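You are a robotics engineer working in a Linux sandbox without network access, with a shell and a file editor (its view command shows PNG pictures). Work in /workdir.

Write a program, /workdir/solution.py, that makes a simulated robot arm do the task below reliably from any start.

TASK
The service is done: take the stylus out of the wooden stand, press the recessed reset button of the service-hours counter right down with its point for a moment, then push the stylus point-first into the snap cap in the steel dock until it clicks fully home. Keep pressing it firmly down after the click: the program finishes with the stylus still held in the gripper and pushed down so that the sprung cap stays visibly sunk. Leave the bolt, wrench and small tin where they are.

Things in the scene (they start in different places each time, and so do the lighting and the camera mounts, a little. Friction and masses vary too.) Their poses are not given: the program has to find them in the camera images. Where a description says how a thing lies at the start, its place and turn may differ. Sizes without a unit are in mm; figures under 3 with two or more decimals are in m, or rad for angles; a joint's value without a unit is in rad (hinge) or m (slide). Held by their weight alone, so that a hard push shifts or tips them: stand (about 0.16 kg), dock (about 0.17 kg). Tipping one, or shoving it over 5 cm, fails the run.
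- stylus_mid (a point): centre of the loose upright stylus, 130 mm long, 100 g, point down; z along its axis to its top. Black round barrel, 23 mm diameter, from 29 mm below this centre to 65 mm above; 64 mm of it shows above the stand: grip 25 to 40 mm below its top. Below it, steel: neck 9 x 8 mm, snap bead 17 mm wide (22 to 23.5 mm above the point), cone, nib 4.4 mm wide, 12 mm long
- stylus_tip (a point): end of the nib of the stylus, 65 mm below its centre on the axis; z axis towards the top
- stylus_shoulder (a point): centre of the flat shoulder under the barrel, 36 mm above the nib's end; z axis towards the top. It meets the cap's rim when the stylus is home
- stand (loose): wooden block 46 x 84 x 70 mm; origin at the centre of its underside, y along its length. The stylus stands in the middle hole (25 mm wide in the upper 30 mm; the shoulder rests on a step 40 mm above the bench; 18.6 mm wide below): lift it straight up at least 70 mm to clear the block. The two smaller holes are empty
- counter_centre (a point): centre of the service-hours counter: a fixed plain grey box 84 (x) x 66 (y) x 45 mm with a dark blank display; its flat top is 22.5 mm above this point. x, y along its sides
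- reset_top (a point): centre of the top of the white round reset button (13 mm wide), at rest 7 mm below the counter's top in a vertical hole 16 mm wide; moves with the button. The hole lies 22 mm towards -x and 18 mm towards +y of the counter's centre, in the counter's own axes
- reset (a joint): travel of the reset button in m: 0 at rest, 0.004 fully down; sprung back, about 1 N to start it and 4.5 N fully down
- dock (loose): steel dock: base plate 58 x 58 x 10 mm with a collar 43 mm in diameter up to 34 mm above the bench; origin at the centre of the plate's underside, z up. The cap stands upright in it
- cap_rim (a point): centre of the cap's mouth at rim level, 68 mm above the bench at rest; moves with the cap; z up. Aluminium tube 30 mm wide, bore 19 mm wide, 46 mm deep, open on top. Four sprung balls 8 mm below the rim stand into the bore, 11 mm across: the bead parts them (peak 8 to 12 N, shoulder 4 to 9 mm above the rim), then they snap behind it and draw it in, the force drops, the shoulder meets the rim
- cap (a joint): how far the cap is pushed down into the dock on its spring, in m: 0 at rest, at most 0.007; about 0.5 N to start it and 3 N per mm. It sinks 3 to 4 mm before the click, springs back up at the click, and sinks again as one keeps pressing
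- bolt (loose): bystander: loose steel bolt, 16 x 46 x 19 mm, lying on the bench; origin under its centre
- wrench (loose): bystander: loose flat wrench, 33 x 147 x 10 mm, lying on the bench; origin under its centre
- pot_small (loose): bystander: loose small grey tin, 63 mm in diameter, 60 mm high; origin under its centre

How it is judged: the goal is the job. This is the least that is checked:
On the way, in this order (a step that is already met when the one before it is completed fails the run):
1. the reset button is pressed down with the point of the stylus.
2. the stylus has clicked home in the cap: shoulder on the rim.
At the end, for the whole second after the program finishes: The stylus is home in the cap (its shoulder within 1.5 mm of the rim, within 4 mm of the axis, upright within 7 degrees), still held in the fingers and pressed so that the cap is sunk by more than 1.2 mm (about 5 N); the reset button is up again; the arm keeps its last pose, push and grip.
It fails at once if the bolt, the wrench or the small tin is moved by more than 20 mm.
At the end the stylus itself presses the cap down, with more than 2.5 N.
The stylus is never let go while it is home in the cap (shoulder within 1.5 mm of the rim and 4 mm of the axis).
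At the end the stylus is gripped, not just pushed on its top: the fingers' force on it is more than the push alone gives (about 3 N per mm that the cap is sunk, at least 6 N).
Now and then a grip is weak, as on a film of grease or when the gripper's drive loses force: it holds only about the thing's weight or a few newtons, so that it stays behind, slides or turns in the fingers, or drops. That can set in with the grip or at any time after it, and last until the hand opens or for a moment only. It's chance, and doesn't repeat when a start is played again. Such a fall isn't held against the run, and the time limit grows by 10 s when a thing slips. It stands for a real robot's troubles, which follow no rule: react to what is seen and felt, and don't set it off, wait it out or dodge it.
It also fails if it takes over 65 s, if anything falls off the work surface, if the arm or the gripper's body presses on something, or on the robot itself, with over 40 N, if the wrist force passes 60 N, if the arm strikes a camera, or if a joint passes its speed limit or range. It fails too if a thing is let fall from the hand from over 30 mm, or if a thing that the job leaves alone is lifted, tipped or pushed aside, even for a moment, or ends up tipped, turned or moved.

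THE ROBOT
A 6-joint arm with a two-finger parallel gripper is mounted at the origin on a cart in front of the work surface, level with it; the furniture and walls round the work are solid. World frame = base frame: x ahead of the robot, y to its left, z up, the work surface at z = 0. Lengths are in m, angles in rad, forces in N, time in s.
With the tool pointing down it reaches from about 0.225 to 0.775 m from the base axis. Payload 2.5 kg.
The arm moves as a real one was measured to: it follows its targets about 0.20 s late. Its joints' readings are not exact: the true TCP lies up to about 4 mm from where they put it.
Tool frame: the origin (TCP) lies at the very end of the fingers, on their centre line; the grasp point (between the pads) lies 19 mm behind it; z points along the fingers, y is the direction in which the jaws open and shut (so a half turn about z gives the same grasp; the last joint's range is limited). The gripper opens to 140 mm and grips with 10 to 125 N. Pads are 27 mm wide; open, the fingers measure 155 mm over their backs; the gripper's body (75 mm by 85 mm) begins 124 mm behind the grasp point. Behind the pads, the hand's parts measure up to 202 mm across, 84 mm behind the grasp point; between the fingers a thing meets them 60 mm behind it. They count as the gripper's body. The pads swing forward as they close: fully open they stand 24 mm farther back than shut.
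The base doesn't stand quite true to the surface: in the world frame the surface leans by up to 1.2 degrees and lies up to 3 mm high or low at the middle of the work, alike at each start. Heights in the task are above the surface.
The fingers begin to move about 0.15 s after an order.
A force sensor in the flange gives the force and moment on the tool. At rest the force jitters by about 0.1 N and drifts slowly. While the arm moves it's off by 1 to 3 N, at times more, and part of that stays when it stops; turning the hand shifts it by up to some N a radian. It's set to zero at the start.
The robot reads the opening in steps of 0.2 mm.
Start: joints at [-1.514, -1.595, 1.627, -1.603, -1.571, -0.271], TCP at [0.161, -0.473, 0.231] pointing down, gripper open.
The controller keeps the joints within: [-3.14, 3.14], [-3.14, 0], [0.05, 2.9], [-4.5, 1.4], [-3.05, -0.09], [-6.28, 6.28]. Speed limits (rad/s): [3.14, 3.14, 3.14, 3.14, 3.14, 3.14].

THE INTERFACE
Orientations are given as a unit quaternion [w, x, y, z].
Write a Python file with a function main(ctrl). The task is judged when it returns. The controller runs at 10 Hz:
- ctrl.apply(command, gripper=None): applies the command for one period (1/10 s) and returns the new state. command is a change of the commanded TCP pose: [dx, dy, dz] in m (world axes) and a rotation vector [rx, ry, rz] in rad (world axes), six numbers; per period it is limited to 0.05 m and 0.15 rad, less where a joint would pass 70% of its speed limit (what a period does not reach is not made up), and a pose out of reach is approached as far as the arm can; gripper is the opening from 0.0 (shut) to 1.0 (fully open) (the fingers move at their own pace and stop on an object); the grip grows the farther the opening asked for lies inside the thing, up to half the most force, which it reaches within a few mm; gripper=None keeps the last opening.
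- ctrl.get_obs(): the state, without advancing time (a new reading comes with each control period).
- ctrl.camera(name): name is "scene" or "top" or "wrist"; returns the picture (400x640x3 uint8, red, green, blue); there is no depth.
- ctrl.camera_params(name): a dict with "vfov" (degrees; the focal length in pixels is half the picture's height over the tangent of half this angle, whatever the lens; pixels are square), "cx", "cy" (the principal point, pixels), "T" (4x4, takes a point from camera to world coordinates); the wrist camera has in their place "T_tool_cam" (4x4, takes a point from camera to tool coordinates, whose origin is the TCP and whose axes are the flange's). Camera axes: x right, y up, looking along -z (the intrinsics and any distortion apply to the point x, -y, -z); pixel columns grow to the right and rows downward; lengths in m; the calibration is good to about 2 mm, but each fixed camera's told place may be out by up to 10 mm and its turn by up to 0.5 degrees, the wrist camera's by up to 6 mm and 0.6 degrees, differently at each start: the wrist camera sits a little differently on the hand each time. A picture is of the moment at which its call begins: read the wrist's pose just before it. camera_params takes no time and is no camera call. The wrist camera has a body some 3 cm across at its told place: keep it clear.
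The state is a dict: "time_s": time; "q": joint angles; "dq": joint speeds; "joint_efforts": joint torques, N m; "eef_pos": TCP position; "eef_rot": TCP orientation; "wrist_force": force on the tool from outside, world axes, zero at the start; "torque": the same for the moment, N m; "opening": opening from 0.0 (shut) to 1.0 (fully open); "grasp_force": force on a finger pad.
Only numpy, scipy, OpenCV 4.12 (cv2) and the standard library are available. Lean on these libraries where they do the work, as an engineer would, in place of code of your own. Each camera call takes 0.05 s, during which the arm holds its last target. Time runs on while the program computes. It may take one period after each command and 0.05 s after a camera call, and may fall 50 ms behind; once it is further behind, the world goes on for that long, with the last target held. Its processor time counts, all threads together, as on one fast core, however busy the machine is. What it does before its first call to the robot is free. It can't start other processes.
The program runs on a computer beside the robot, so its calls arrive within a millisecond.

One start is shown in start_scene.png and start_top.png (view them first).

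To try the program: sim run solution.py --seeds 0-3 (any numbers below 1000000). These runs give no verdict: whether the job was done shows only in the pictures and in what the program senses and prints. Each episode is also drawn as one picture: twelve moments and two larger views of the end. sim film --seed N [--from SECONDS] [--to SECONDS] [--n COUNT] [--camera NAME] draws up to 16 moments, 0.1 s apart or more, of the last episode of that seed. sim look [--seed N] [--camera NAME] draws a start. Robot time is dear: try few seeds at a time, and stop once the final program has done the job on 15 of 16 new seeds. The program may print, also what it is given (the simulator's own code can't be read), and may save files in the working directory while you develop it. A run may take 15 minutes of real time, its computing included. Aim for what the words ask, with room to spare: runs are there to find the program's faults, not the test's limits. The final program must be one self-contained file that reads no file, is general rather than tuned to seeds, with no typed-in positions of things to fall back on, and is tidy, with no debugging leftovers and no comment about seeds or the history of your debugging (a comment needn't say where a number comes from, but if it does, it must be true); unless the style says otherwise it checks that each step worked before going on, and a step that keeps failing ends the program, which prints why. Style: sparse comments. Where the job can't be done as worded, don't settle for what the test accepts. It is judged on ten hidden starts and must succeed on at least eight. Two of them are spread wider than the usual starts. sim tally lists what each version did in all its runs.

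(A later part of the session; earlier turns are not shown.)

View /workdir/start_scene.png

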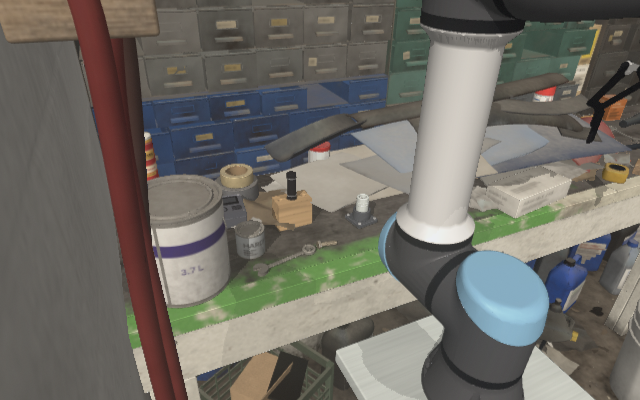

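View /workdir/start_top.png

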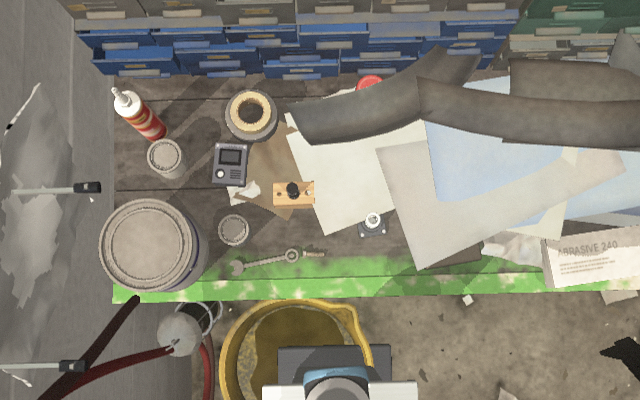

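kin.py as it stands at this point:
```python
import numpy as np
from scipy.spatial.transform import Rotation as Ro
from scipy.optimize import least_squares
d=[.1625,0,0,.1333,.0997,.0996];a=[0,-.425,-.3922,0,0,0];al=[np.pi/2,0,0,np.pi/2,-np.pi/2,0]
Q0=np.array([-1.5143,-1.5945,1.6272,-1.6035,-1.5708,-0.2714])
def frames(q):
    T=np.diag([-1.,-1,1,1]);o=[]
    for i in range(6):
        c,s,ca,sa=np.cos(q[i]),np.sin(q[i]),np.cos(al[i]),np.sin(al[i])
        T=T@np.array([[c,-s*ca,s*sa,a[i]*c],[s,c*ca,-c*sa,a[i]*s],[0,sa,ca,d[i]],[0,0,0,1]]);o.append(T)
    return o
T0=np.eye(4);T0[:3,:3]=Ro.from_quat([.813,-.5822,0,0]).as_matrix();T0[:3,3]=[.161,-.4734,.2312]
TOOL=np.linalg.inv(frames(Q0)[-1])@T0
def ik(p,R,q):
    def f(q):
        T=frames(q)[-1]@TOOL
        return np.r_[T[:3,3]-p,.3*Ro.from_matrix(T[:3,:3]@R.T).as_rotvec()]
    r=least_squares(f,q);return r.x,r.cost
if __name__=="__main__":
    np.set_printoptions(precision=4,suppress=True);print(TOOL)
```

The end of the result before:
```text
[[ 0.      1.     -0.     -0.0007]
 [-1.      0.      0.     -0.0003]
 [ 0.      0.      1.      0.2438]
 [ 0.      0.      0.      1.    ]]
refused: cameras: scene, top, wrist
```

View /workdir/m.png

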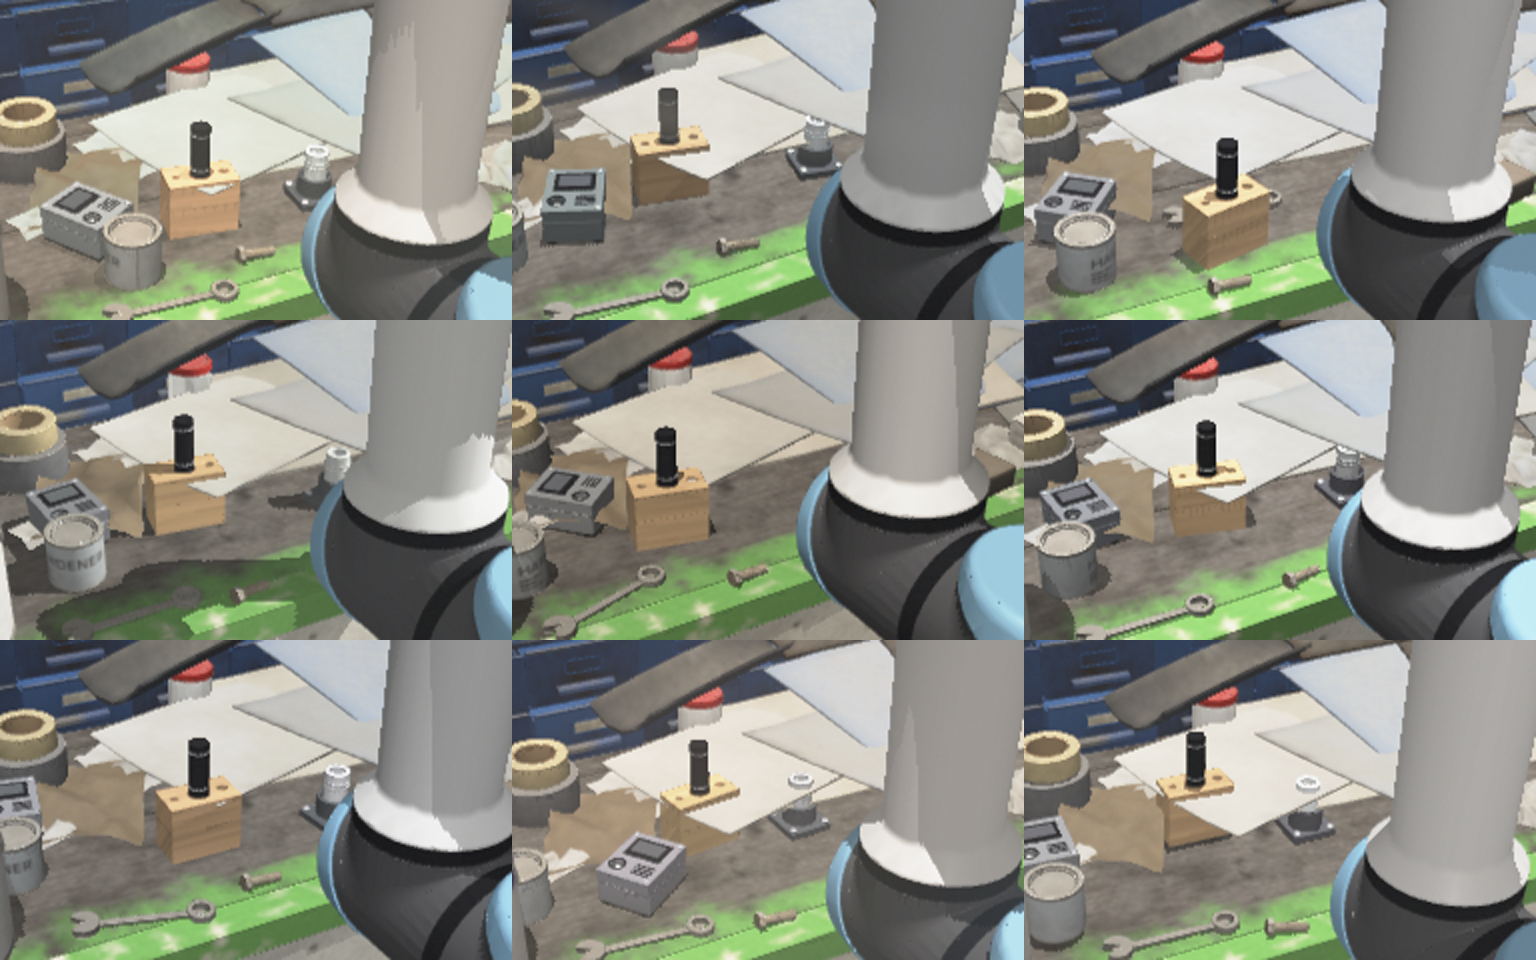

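```bash
cd /workdir; cat > t.py <<'E'
from kin import *
np.set_printoptions(precision=3,suppress=True,linewidth=170)
def att(yaw,tilt=0): return Ro.from_euler('ZYX',[yaw,tilt,180],degrees=True).as_matrix()
q=Q0
for p,y,t in [((.43,-.12,.21),-90,0),((.50,0,.2),-135,0),((.54,.08,.2),-180,0),((.40,-.03,.18),-235,35),((.36,-.07,.18),-215,30),((.33,-.15,.18),-185,25),((.29,-.15,.10),-185,20)]:
    R=att(y,t);q,c=ik(np.array(p),R,q);F=frames(q)
    print(q,round(c,6),'cam',p+R@[.065,.016,-.224],'z',R[:,2],'elbow',F[1][:3,3],'w1',F[3][:3,3],'w2',F[4][:3,3])
E
python3 t.py
```

```text
[-0.576 -1.726  1.8   -1.645 -1.571  0.995] 0.0 cam [ 0.414 -0.185  0.434] z [-0. -0. -1.] elbow [-0.055  0.036  0.582] w1 [ 0.346 -0.065  0.553] w2 [ 0.429 -0.12   0.553]
[-0.269 -1.589  1.702 -1.683 -1.571  2.088] 0.0 cam [ 0.443 -0.035  0.424] z [-0.  0. -1.] elbow [-0.007  0.002  0.587] w1 [0.404 0.027 0.543] w2 [0.5   0.001 0.543]
[-0.098 -1.476  1.584 -1.679 -1.571  3.043] 0.0 cam [0.475 0.096 0.424] z [-0.  0. -1.] elbow [ 0.04  -0.004  0.586] w1 [0.441 0.09  0.543] w2 [0.54  0.081 0.543]
[-0.006 -2.001  2.325 -2.279 -2.058  3.999] 0.0 cam [0.309 0.128 0.326] z [ 0.329 -0.47  -0.819] elbow [-0.177  0.001  0.549] w1 [0.195 0.132 0.424] w2 [0.288 0.131 0.461]
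[-0.514 -2.353  2.445 -2.184 -1.619  3.225] 0.0 cam [0.231 0.04  0.341] z [ 0.41  -0.287 -0.866] elbow [-0.261  0.147  0.464] w1 [0.145 0.071 0.428] w2 [0.22  0.029 0.478]
[-1.251 -2.361  2.331 -1.724 -1.172  2.015] 0.0 cam [ 0.178 -0.121  0.356] z [ 0.421 -0.037 -0.906] elbow [-0.095  0.286  0.462] w1 [ 0.155 -0.044  0.473] w2 [ 0.186 -0.137  0.491]
[-1.319 -2.392  2.497 -1.796 -1.242  1.929] 0.0 cam [ 0.154 -0.122  0.288] z [ 0.341 -0.03  -0.94 ] elbow [-0.077  0.301  0.452] w1 [ 0.149 -0.043  0.411] w2 [ 0.173 -0.139  0.423]
```

```bash
cd /workdir; cat > t.py <<'E'
from kin import *
np.set_printoptions(precision=3,suppress=True,linewidth=170)
def att(yaw,tilt=0): return Ro.from_euler('ZYX',[yaw,tilt,180],degrees=True).as_matrix()
q=Q0
for p,y,t in [((.43,-.12,.21),-90,0),((.50,0,.2),-135,0),((.54,.08,.2),-180,0),((.48,.05,.2),-260,0),((.40,-.03,.18),-240,30),((.38,-.11,.18),-230,25),((.38,-.18,.18),-210,15)]:
    R=att(y,t);q,c=ik(np.array(p),R,q);F=frames(q)
    e=F[1][:3,3]+.17*np.array([-np.sin(q[0]),np.cos(q[0]),0])
    print(q,round(c,6),'cam',p+R@[.065,.016,-.224],'elbow-cam',np.linalg.norm(e-[-.27,.38,.566]).round(2),'w1',F[3][:3,3],'w2',F[4][:3,3])
E
python3 t.py
mkdir -p D; cat > p1.py <<'E'
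import numpy as np, pickle, time
from scipy.spatial.transform import Rotation as Ro
def att(yaw,tilt=0): return Ro.from_euler('ZYX',[yaw,tilt,180],degrees=True)
def main(ctrl):
    np.set_printoptions(precision=4,suppress=True,linewidth=170)
    o=ctrl.get_obs(); P=o['eef_pos'].copy(); R=Ro.from_quat(np.roll(o['eef_rot'],-1))
    out=[dict(name=c,img=ctrl.camera(c),par=ctrl.camera_params(c),obs=o) for c in('top','scene')]
    for p,y,t in [((.43,-.12,.21),-90,0),((.50,0,.2),-135,0),((.54,.08,.2),-180,0),((.48,.05,.2),-260,0),((.40,-.03,.18),-240,30),((.38,-.11,.18),-230,25),((.38,-.18,.18),-210,15)]:
        dp=np.array(p)-P; dr=(att(y,t)*R.inv()).as_rotvec()
        n=int(max(np.linalg.norm(dp)/.025,np.linalg.norm(dr)/.085,6))+1
        s=np.diff((1-np.cos(np.linspace(0,np.pi,n+1)))/2)
        for k in s: o=ctrl.apply(np.r_[dp,dr]*k)
        P=np.array(p);R=att(y,t)
        for k in range(7):
            o=ctrl.apply(np.zeros(6))
            if k>1:print(round(o['time_s'],2),(o['eef_pos']-P)*1e3,(Ro.from_quat(np.roll(o['eef_rot'],-1))*R.inv()).as_rotvec(),o['wrist_force'])
        out.append(dict(name='wrist',obs=ctrl.get_obs(),img=ctrl.camera('wrist'),par=ctrl.camera_params('wrist')))
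    pickle.dump(out,open('D/s_%d.pkl'%int(out[0]['par']['T'][0,3]*1e6),'wb'))
E
sim run p1.py --seeds 38; ls D
```

```text
[-0.576 -1.726  1.8   -1.645 -1.571  0.995] 0.0 cam [ 0.414 -0.185  0.434] elbow-cam 0.37 w1 [ 0.346 -0.065  0.553] w2 [ 0.429 -0.12   0.553]
[-0.269 -1.589  1.702 -1.683 -1.571  2.088] 0.0 cam [ 0.443 -0.035  0.424] elbow-cam 0.38 w1 [0.404 0.027 0.543] w2 [0.5   0.001 0.543]
[-0.098 -1.476  1.584 -1.679 -1.571  3.043] 0.0 cam [0.475 0.096 0.424] elbow-cam 0.39 w1 [0.441 0.09  0.543] w2 [0.54  0.081 0.543]
[-0.176 -1.63   1.74  -1.682 -1.571  4.362] 0.0 cam [0.484 0.117 0.424] elbow-cam 0.35 w1 [0.383 0.067 0.543] w2 [0.481 0.05  0.543]
[-0.047 -1.966  2.242 -2.149 -2.005  4.075] 0.0 cam [0.33  0.124 0.341] elbow-cam 0.23 w1 [0.22  0.123 0.448] w2 [0.315 0.119 0.478]
[-0.478 -2.121  2.308 -2.164 -1.734  3.503] 0.0 cam [0.294 0.018 0.356] elbow-cam 0.2 w1 [0.206 0.043 0.452] w2 [0.287 0.001 0.491]
[-0.831 -2.007  2.162 -1.976 -1.492  2.844] 0.0 cam [ 0.283 -0.106  0.38 ] elbow-cam 0.31 w1 [ 0.239 -0.064  0.487] w2 [ 0.304 -0.135  0.512]
seed 38: ran (14.35 s)
  peaks (forces smoothed over 0.04 s; joint_speed as a share of its limit): {'wrist_N': 1.08, 'joint_speed': 0.51}
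  printed:
    2.2 [-0.5917 -0.7966  0.0506] [-0.      0.0001  0.001 ] [-0.4579  0.3843 -0.0427]
    2.3 [-0.2113 -0.2643  0.0485] [-0.      0.      0.0004] [-0.2707 -0.1225 -0.036 ]
    2.4 [-0.0986 -0.1035 -0.0022] [0.     0.0001 0.0001] [-0.4229 -0.117   0.0038]
    2.5 [-0.0255 -0.05    0.0415] [-0.0001 -0.     -0.    ] [-0.4834  0.0228  0.1384]
    2.6 [-0.006  -0.0026  0.0003] [ 0.0001  0.     -0.    ] [-0.3846 -0.0881  0.0715]
    3.95 [-0.4616 -0.8194  0.0828] [0.     0.     0.0059] [-0.9974  0.4117 -0.4012]
    4.05 [-0.1795 -0.295   0.0429] [0.     0.     0.0022] [-0.9171  0.5918  0.1261]
    4.15 [-0.0973 -0.0985  0.0225] [-0.      0.0001  0.0008] [-1.2378  0.3819  0.0044]
    4.25 [-0.0133 -0.0319  0.0353] [-0.     -0.      0.0003] [-1.135   0.6839  0.0778]
    4.35 [-0.0255 -0.002  -0.0135] [0.     0.0001 0.0001] [-1.5191  0.6084 -0.0977]
    5.7 [-0.2751 -0.5136  0.0032] [0.0001 0.     0.0058] [-0.9696  1.7257  0.0547]
    5.8 [-0.0917 -0.2024 -0.0061] [0.     0.     0.0022] [-1.1477  1.6614  0.167 ]
    5.9 [-0.0238 -0.0858  0.0109] [0.     0.     0.0008] [-1.0407  1.71    0.2718]
    6.0 [-0.0273  0.0103 -0.0027] [0.     0.     0.0003] [-1.0147  1.9058 -0.1199]
    6.1 [-0.0024 -0.005   0.0046] [0.     0.     0.0001] [-1.2235  1.5897  0.1034]
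    8.15 [0.1421 0.0718 0.0308] [ 0.     -0.      0.0037] [ 0.4783  2.1058 -0.0249]
    8.25 [0.0352 0.0344 0.0163] [0.     0.     0.0014] [0.5173 1.9637 0.2312]
    8.35 [ 0.007   0.0169 -0.0005] [0.     0.     0.0004] [ 0.1854  2.3196 -0.04  ]
    8.45 [0.0093 0.032  0.0277] [ 0.     -0.      0.0002] [ 0.4192  2.2134 -0.1217]
    8.55 [-0.0069  0.0026 -0.0002] [-0.      0.      0.0001] [0.2205 2.1119 0.0713]
    9.7 [0.806  0.9265 0.1547] [ 0.0054  0.0018 -0.0032] [-0.6808  2.8674 -0.4088]
    9.8 [0.2912 0.3452 0.0906] [ 0.002   0.0006 -0.0012] [-0.4221  3.1213 -0.6016]
    9.9 [0.1051 0.1405 0.0466] [ 0.0008  0.0002 -0.0004] [-0.6596  3.0276 -0.5709]
    10.0 [ 0.0123  0.0529 -0.0113] [ 0.0003  0.0002 -0.0002] [-0.6013  3.0625 -0.5162]
    10.1 [0.0164 0.0157 0.0226] [ 0.0001  0.     -0.0001] [-0.7746  3.2587 -0.4446]
    11.15 [0.2293 0.9193 0.0079] [-0.0008 -0.0005 -0.0028] [-0.6048  2.6005 -0.4598]
    11.25 [0.0818 0.3211 0.0176] [-0.0003 -0.0002 -0.0011] [-0.792   2.4319 -0.7935]
    11.35 [0.0287 0.1212 0.0385] [-0.0001 -0.0001 -0.0004] [-0.7788  2.4377 -0.7518]
    11.45 [0.0071 0.0597 0.0325] [-0.     -0.0001 -0.0001] [-0.5808  2.6362 -0.8229]
    11.55 [-0.0035  0.039  -0.0018] [ 0.  0. -0.] [-0.5332  2.5348 -0.4444]
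    12.6 [-0.0141  0.8375 -0.0546] [-0.0015 -0.0013 -0.005 ] [-0.8291  2.1178 -0.167 ]
    12.7 [-0.0143  0.311   0.0018] [-0.0006 -0.0005 -0.0019] [-0.7405  2.2524 -0.5278]
    12.8 [0.0048 0.1091 0.022 ] [-0.0002 -0.0002 -0.0006] [-1.0423  2.1205 -0.4119]
    12.9 [-0.0024  0.0275  0.0204] [-0.0001 -0.0001 -0.0002] [-1.1183  2.2633 -0.3803]
    13.0 [0.003  0.0313 0.0154] [ 0.     -0.     -0.0001] [-0.9083  2.4372 -0.3625]
seed 38 drawn, picture: /workdir/pics/film_3_38.png
1 run
s_302005.pkl
```

```bash
cd /workdir; python3 -c "
import pickle,cv2,numpy as np
d=pickle.load(open('D/s_302005.pkl','rb'))
c=[v['img'][:,:,::-1] for v in d]
cv2.imwrite('m.png',np.vstack([np.hstack(c[k*3:k*3+3]) for k in range(3)]))"
```

View /workdir/m.png

View /workdir/pics/film_3_38.png

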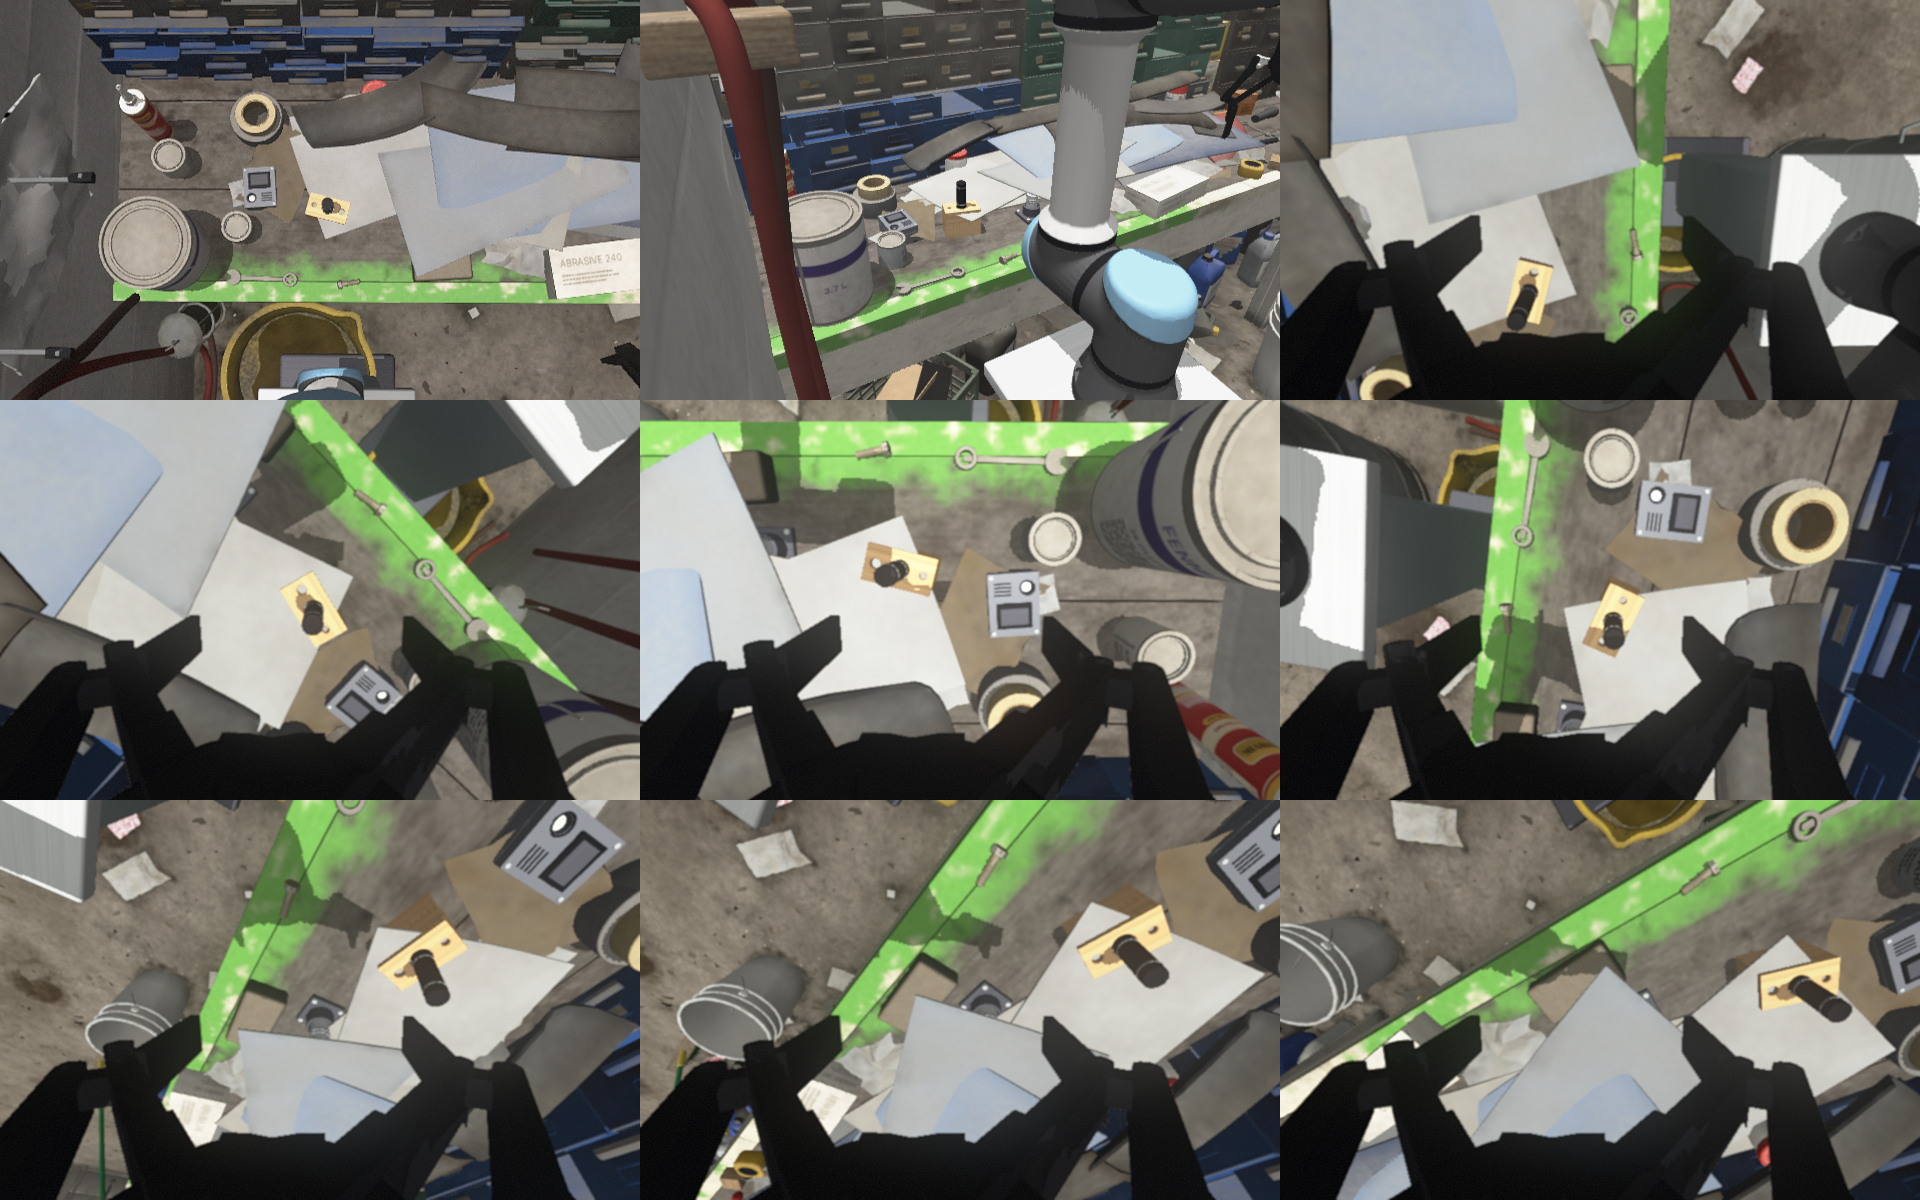

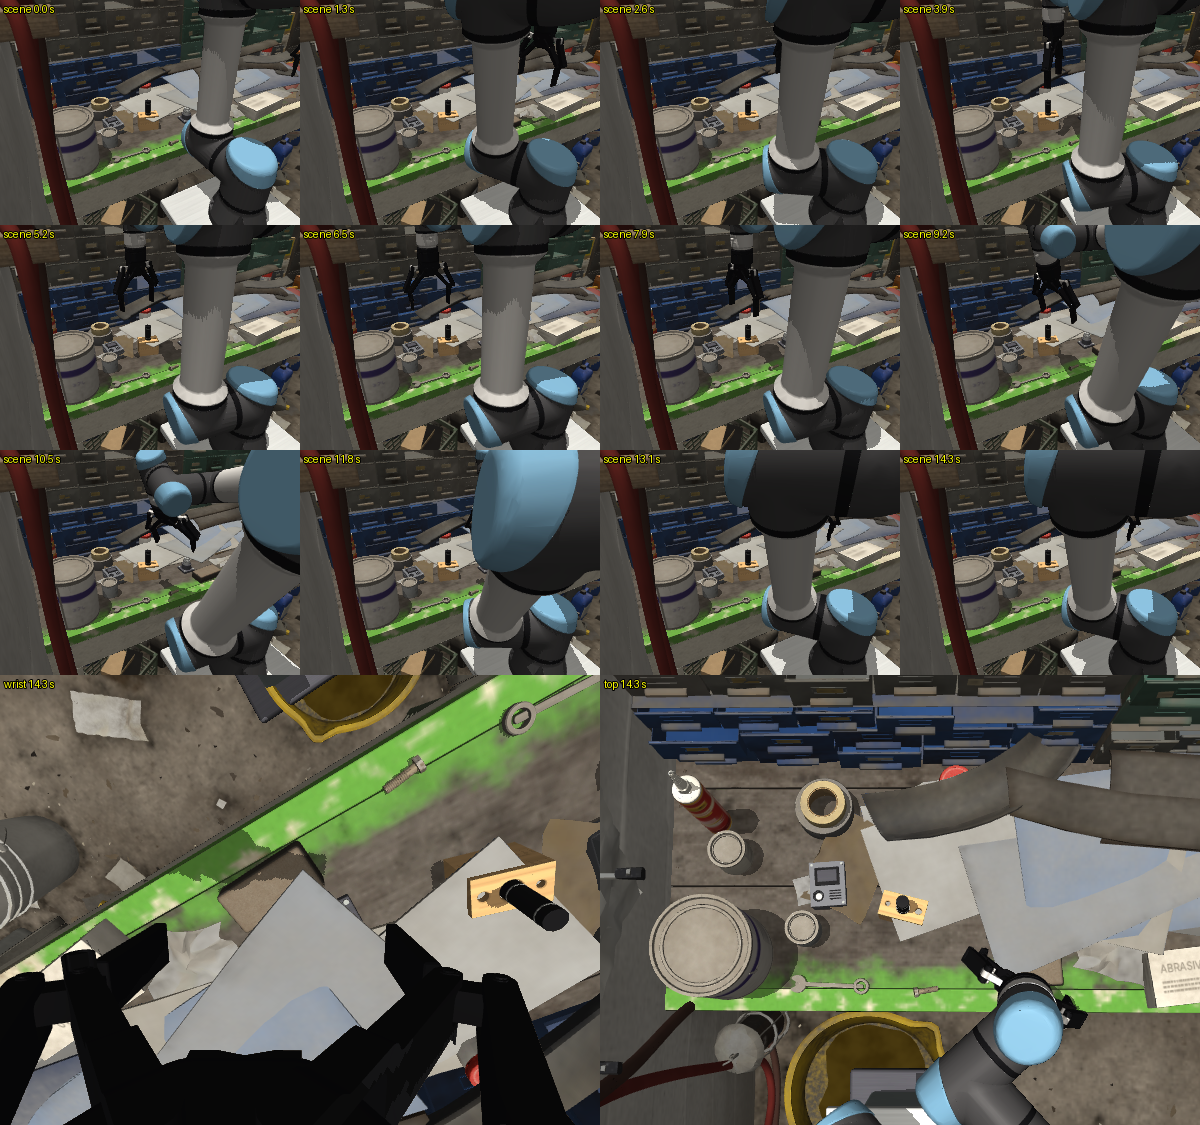

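```bash
cd /workdir; cat > ba.py <<'E'
import pickle,cv2,numpy as np,time,sys,itertools
from scipy.spatial.transform import Rotation as Ro
from scipy.optimize import least_squares
np.set_printoptions(precision=4,suppress=True,linewidth=170)
d=[v for v in pickle.load(open(sys.argv[1],'rb')) if v['name']=='wrist']
par=d[0]['par'];f=200/np.tan(np.radians(par['vfov']/2));c=np.array([par['cx'],par['cy']])
def H(p,R):
    T=np.eye(4);T[:3,:3]=R;T[:3,3]=p;return T
def E(x): return H(x[:3],Ro.from_rotvec(x[3:6]).as_matrix())
Ts=[H(v['obs']['eef_pos'],Ro.from_quat(np.roll(v['obs']['eef_rot'],-1)).as_matrix()) for v in d]
g=[cv2.cvtColor(v['img'],cv2.COLOR_RGB2GRAY) for v in d]
mask=cv2.erode((np.max(g,0)>45).astype(np.uint8),np.ones((13,13)))
t=time.process_time()
s=cv2.SIFT_create(contrastThreshold=.015);F=[s.detectAndCompute(x,mask) for x in g];print([len(k) for k,_ in F],time.process_time()-t)
I=[];J=[];A=[];B=[]
for i,j in itertools.combinations(range(len(d)),2):
    for m,n in cv2.BFMatcher().knnMatch(F[i][1],F[j][1],k=2):
        if m.distance<.7*n.distance and F[i][0][m.queryIdx].size<14: I.append(i);J.append(j);A.append(F[i][0][m.queryIdx].pt);B.append(F[j][0][m.trainIdx].pt)
I,J,A,B=map(np.array,(I,J,A,B));A-=.25;B-=.25;print(len(I),np.bincount(np.r_[I,J]))
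def rays(x,I,A):
    C=np.array([T@E(x[11+6*k:17+6*k] if len(x)>11 else np.zeros(6))@par['T_tool_cam']@E(x) for k,T in enumerate(Ts)])
    u=(A-c-x[9:11])/(f*(1+x[8]));r2=(u**2).sum(1,keepdims=True);u=u*(1+x[6]*r2+x[7]*r2**2)
    v=np.c_[u[:,0],-u[:,1],-np.ones(len(u))];v/=np.linalg.norm(v,axis=1,keepdims=True)
    return C[I,:3,3],np.einsum('nij,nj->ni',C[I,:3,:3],v)
def epi(x):
    o,a=rays(x,I,A);p,b=rays(x,J,B);t=p-o
    na=np.cross(t,a);nb=np.cross(t,b)
    return f*(na*b).sum(1)/np.sqrt((na**2).sum(1)+(nb**2).sum(1))
for name,sig in [('ext',[.004]*3+[.006]*3+[1e-6]*5),('k1',[.004]*3+[.006]*3+[.2,1e-6,1e-6,1e-6,1e-6]),('k12',[.004]*3+[.006]*3+[.2,.1,1e-6,1e-6,1e-6]),('all',[.004]*3+[.006]*3+[.2,.1,.02,2,2]),('pose',[.004]*3+[.006]*3+[.2,.1,.02,2,2]+([.0005]*3+[.001]*3)*len(d))]:
    sig=np.array(sig);x=np.zeros(len(sig))
    for sc in(4,1.5,.5):
        def res(z):
            e=epi(z*sig);return np.r_[e/np.sqrt(1+(e/sc)**2)/.4,z]
        r=least_squares(res,x/sig);x=r.x*sig
    e=epi(x);print(name,np.median(abs(e)),(abs(e)<.7).mean(),x[:3]*1e3,np.degrees(x[3:6]),x[6:11]);print('   sd',(np.sqrt(np.diag(np.linalg.inv(r.jac.T@r.jac)))*sig)[:11])
print(x[11:].reshape(-1,6)*1e3)
o,a=rays(x,I,A);p,b=rays(x,J,B);n=np.cross(a,b);X=o+a*((np.cross(p-o,b)*n).sum(1)/(n**2).sum(1))[:,None]
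k=(abs(e)<.5)&(abs(X[:,2])<.008)&(np.linalg.norm(n,axis=1)>.2)&(X[:,0]>.3)
r=least_squares(lambda w:w[0]+w[1]*(X[k,0]-.47)+w[2]*X[k,1]-X[k,2],[0,0,0],loss='cauchy',f_scale=.0007);print(k.sum(),r.x,np.median(abs(r.fun)))
E
python3 ba.py D/s_302005.pkl
```

```text
[647, 614, 903, 961, 1152, 1077, 1085] 0.569688662
1357 [180 229 307 338 541 611 508]
ext 0.2575106905638074 0.7148120854826824 [-2.3746  2.522  -2.2005] [ 0.2125 -0.2419  0.3455] [ 0.  0.  0.  0. -0.]
   sd [0.0002 0.0004 0.0005 0.0007 0.0004 0.0006 0.     0.     0.     0.     0.    ]
k1 0.260806854165986 0.7155490051584378 [-2.3074  2.7782 -2.7224] [ 0.1729 -0.2336  0.3162] [ 0.0035  0.      0.     -0.     -0.    ]
   sd [0.0002 0.0004 0.0005 0.0007 0.0004 0.0006 0.0014 0.     0.     0.     0.    ]
k12 0.26072262087834525 0.7155490051584378 [-2.3063  2.7819 -2.7487] [ 0.1721 -0.2334  0.3149] [ 0.0038 -0.0002  0.     -0.      0.    ]
   sd [0.0002 0.0004 0.0007 0.0008 0.0004 0.0007 0.004  0.0027 0.     0.     0.    ]
all 0.25118412775029497 0.7170228445099485 [-3.5961  2.6863 -2.4284] [-0.0152  0.0968  0.4316] [ 0.0135 -0.007  -0.0002 -2.7056  1.2191]
   sd [0.0002 0.0005 0.001  0.0014 0.001  0.0006 0.004  0.0028 0.0021 0.3553 0.5645]
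pose 0.15822929787655313 0.7207074428887251 [-2.5136  2.8947 -3.1716] [ 0.0323 -0.0789  0.3344] [ 0.0043 -0.0024 -0.0054 -1.0664  0.5159]
   sd [0.0004 0.0007 0.0017 0.0017 0.0013 0.0018 0.004  0.0026 0.0034 0.4506 0.7399]
[[ 0.1632  0.065   0.1441  0.3351 -0.4169  0.2   ]
 [ 0.0531  0.0184 -0.1228  0.5484 -0.3948  0.0691]
 [-0.3554 -0.0085  0.0409 -0.4048  1.2901 -0.3303]
 [ 0.2063 -0.2993 -0.0451 -0.7553 -0.9807 -0.5742]
 [-0.2029  0.0497  0.1048 -0.1258 -0.7214 -0.4071]
 [ 0.0943 -0.0188  0.0728  0.2934  0.6632  0.3833]
 [ 0.0758  0.1544 -0.1365  0.0717  0.5301  0.4804]]
210 [-0.0017  0.0157  0.002 ] 0.0006621762219176598
```

```bash
cd /workdir; sed -i 's/for p,y,t in .*:$/for p,y,t in [((.43,-.05,.19),-60,0),((.41,.05,.19),0,0),((.49,.10,.19),70,0),((.46,-.03,.17),90,40),((.41,-.03,.17),115,42)]:/; s/range(7)/range(4)/; /if k>1/d' p1.py; sim run p1.py --seeds 7; sim run p1.py --seeds 20; sim run p1.py --seeds 25; ls -tr D; python3 -c "
import pickle,cv2,numpy as np,glob,os
r=[]
for f in sorted(glob.glob('D/*'),key=os.path.getmtime)[1:]:
    d=pickle.load(open(f,'rb'))
    r.append(np.vstack([v['img'][:,:,::-1] for v in d[2:]]))
cv2.imwrite('m.png',np.hstack(r))"
```

View /workdir/m.png

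```text
seed 7: ran (10.25 s)
  peaks (forces smoothed over 0.04 s; joint_speed as a share of its limit): {'wrist_N': 0.97, 'joint_speed': 0.35}
seed 7 drawn, picture: /workdir/pics/film_4_7.png
1 run
seed 20: ran (10.25 s)
  peaks (forces smoothed over 0.04 s; joint_speed as a share of its limit): {'wrist_N': 0.96, 'joint_speed': 0.35}
seed 20 drawn, picture: /workdir/pics/film_5_20.png
1 run
seed 25: ran (10.25 s)
  peaks (forces smoothed over 0.04 s; joint_speed as a share of its limit): {'wrist_N': 0.96, 'joint_speed': 0.35}
seed 25 drawn, picture: /workdir/pics/film_6_25.png
1 run
s_302005.pkl
s_316299.pkl
s_324581.pkl
s_298757.pkl
```

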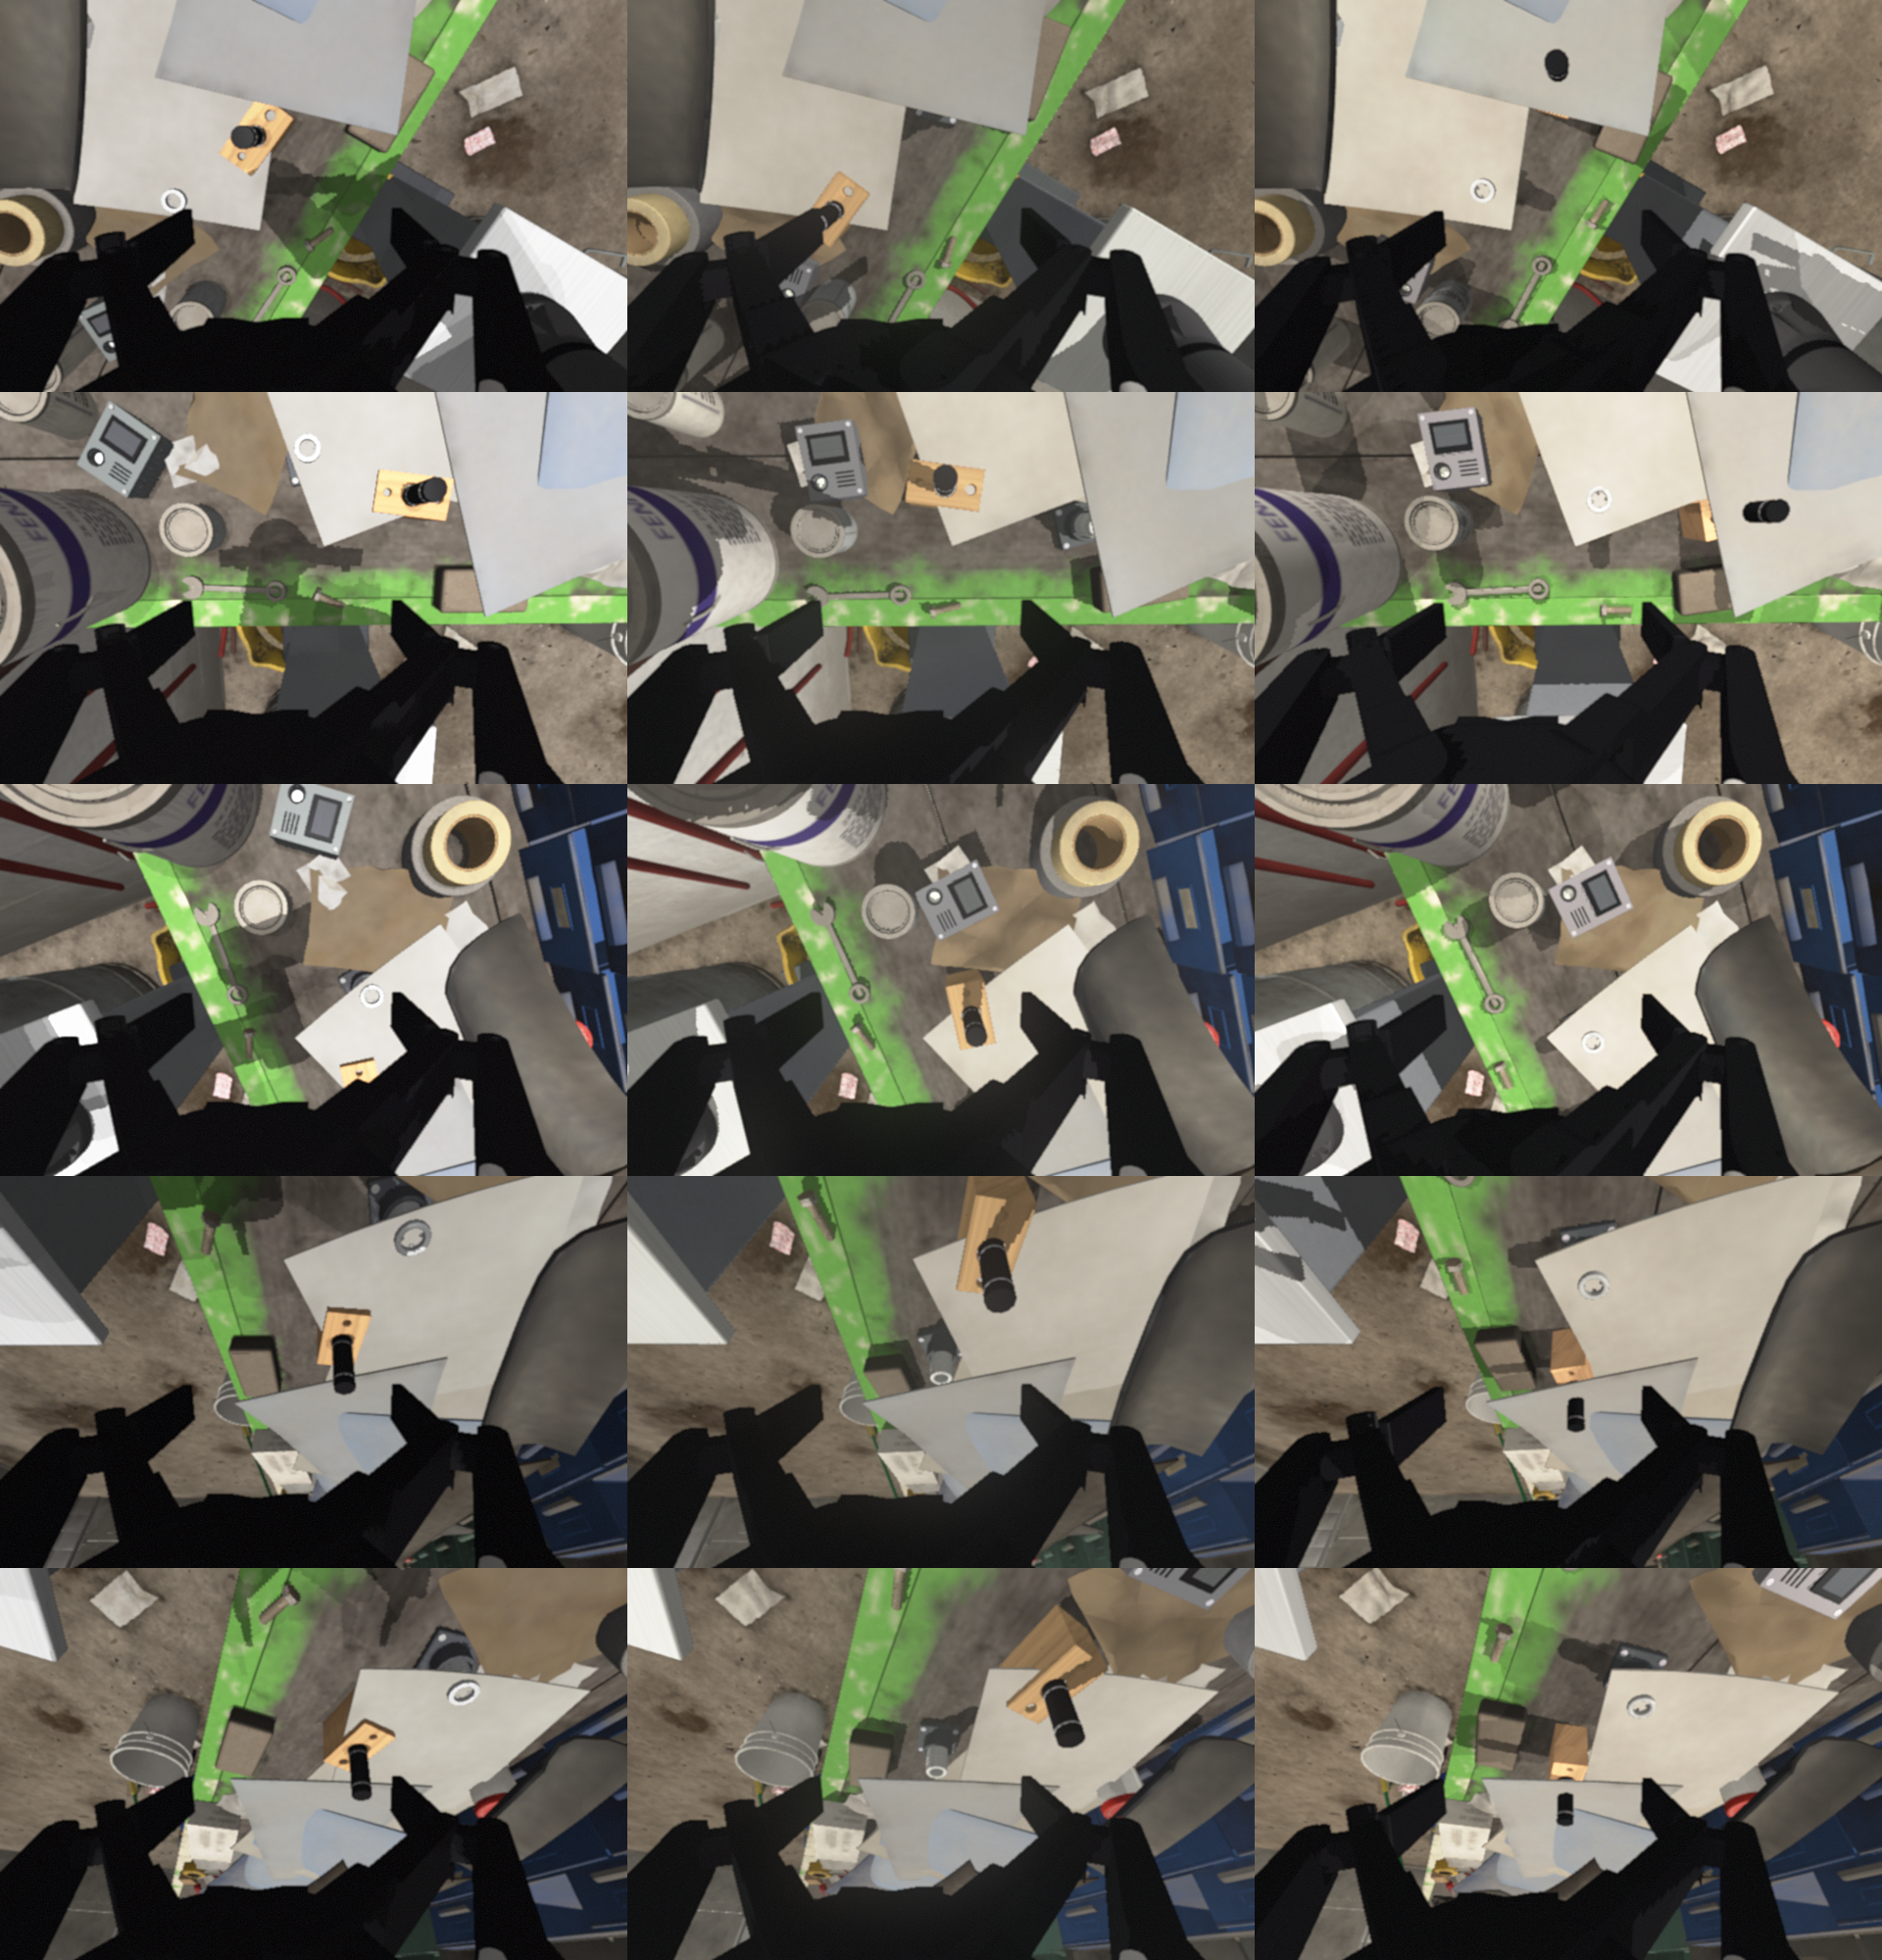

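```bash
cd /workdir; mv D/s_302005.pkl D/a38.pkl; mv D/s_316299.pkl D/a7.pkl; mv D/s_324581.pkl D/a20.pkl; mv D/s_298757.pkl D/a25.pkl
for s in 7 20 25; do python3 ba.py D/a$s.pkl | grep -v -E '^(k1|all| \[|\[\[)'; done
python3 -c "
import pickle,cv2,numpy as np
r=[]
for s,v,x,y in [(7,3,115,60),(20,3,203,75),(25,4,335,118),(38,5,385,108),(20,5,318,185),(20,6,316,188),(38,6,320,220),(25,3,351,109),(7,5,420,60),(20,5,377,105),(7,2,255,138),(20,3,325,92)]:
    im=pickle.load(open(f'D/a{s}.pkl','rb'))[v]['img'][:,:,::-1]
    r.append(cv2.resize(im[y-45:y+45,x-45:x+45],None,fx=5,fy=5,interpolation=cv2.INTER_CUBIC))
cv2.imwrite('m.png',np.vstack([np.hstack(r[k*4:k*4+4]) for k in range(3)]))"
```

View /workdir/m.png

```text
[809, 1126, 943, 721, 1004] 0.4071402489999999
266 [ 93 136 109  95  99]
ext 0.7494989453044468 0.49624060150375937 [ 2.9397 -2.0879 10.3965] [ 0.2366  0.179  -0.4608] [-0. -0. -0. -0. -0.]
   sd [0.0004 0.0004 0.0005 0.0007 0.0007 0.001  0.     0.     0.     0.     0.    ]
   sd [0.0004 0.0005 0.0005 0.001  0.0007 0.001  0.005  0.     0.     0.     0.    ]
   sd [0.0004 0.0005 0.0005 0.0011 0.0007 0.001  0.01   0.0073 0.     0.     0.    ]
   sd [0.0004 0.0006 0.0022 0.0026 0.0022 0.001  0.01   0.0076 0.0059 0.7917 0.9471]
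pose 0.6160081742697876 0.5075187969924813 [ 2.8474 -1.8854  7.3969] [ 0.0273  0.153  -0.3513] [-0.0014 -0.002   0.0121  0.0369  1.8539]
   sd [0.0007 0.001  0.0016 0.0028 0.0026 0.0018 0.0112 0.0087 0.0051 0.9183 0.9482]
26 [0.0027 0.0293 0.0201] 0.0011273945771290653
[699, 1013, 921, 624, 865] 0.371167594
444 [146 212 194 170 166]
ext 0.2625298270248496 0.6554054054054054 [ 0.0091 -0.006  -2.3558] [ 0.2205 -0.1685 -0.4259] [ 0.  0. -0.  0.  0.]
   sd [0.0002 0.0004 0.0004 0.0007 0.0004 0.0005 0.     0.     0.     0.     0.    ]
   sd [0.0002 0.0004 0.0005 0.001  0.0004 0.0005 0.0037 0.     0.     0.     0.    ]
   sd [0.0002 0.0004 0.0006 0.001  0.0005 0.0005 0.0083 0.0067 0.     0.     0.    ]
   sd [0.0003 0.0005 0.0016 0.0022 0.002  0.0006 0.0085 0.007  0.004  0.706  0.8002]
pose 0.2264884447770619 0.6509009009009009 [-0.3784 -0.296  -1.0261] [ 0.1202 -0.0913 -0.3522] [-0.0053  0.0048  0.0035 -0.5951  0.5168]
   sd [0.0005 0.001  0.0019 0.0025 0.0024 0.0018 0.01   0.0083 0.0049 0.8449 0.9353]
157 [0.0002 0.0134 0.0063] 0.0007571909958990627
[898, 1112, 999, 804, 1061] 0.3824478250000001
449 [161 264 219 142 112]
ext 0.22340022056166048 0.688195991091314 [ 3.7532  3.6899 -0.7504] [-0.342  -0.3164 -0.5399] [-0. -0. -0. -0. -0.]
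   sd [0.0002 0.0003 0.0005 0.0005 0.0004 0.0005 0.     0.     0.     0.     0.    ]
   sd [0.0002 0.0003 0.0006 0.0006 0.0004 0.0005 0.0032 0.     0.     0.     0.    ]
   sd [0.0002 0.0003 0.0006 0.0006 0.0004 0.0005 0.0066 0.006  0.     0.     0.    ]
   sd [0.0003 0.0004 0.0016 0.0021 0.0019 0.0005 0.0074 0.0064 0.0039 0.6755 0.7582]
pose 0.19160306037040023 0.6926503340757239 [3.4577 2.821  0.7466] [-0.3168 -0.2323 -0.5165] [-0.0072  0.0017  0.0024 -0.5409  0.2392]
   sd [0.0005 0.001  0.0019 0.0025 0.0022 0.0017 0.0087 0.0073 0.0048 0.7747 0.9227]
168 [-0.0002  0.0134  0.0027] 0.0007159625924738578
```

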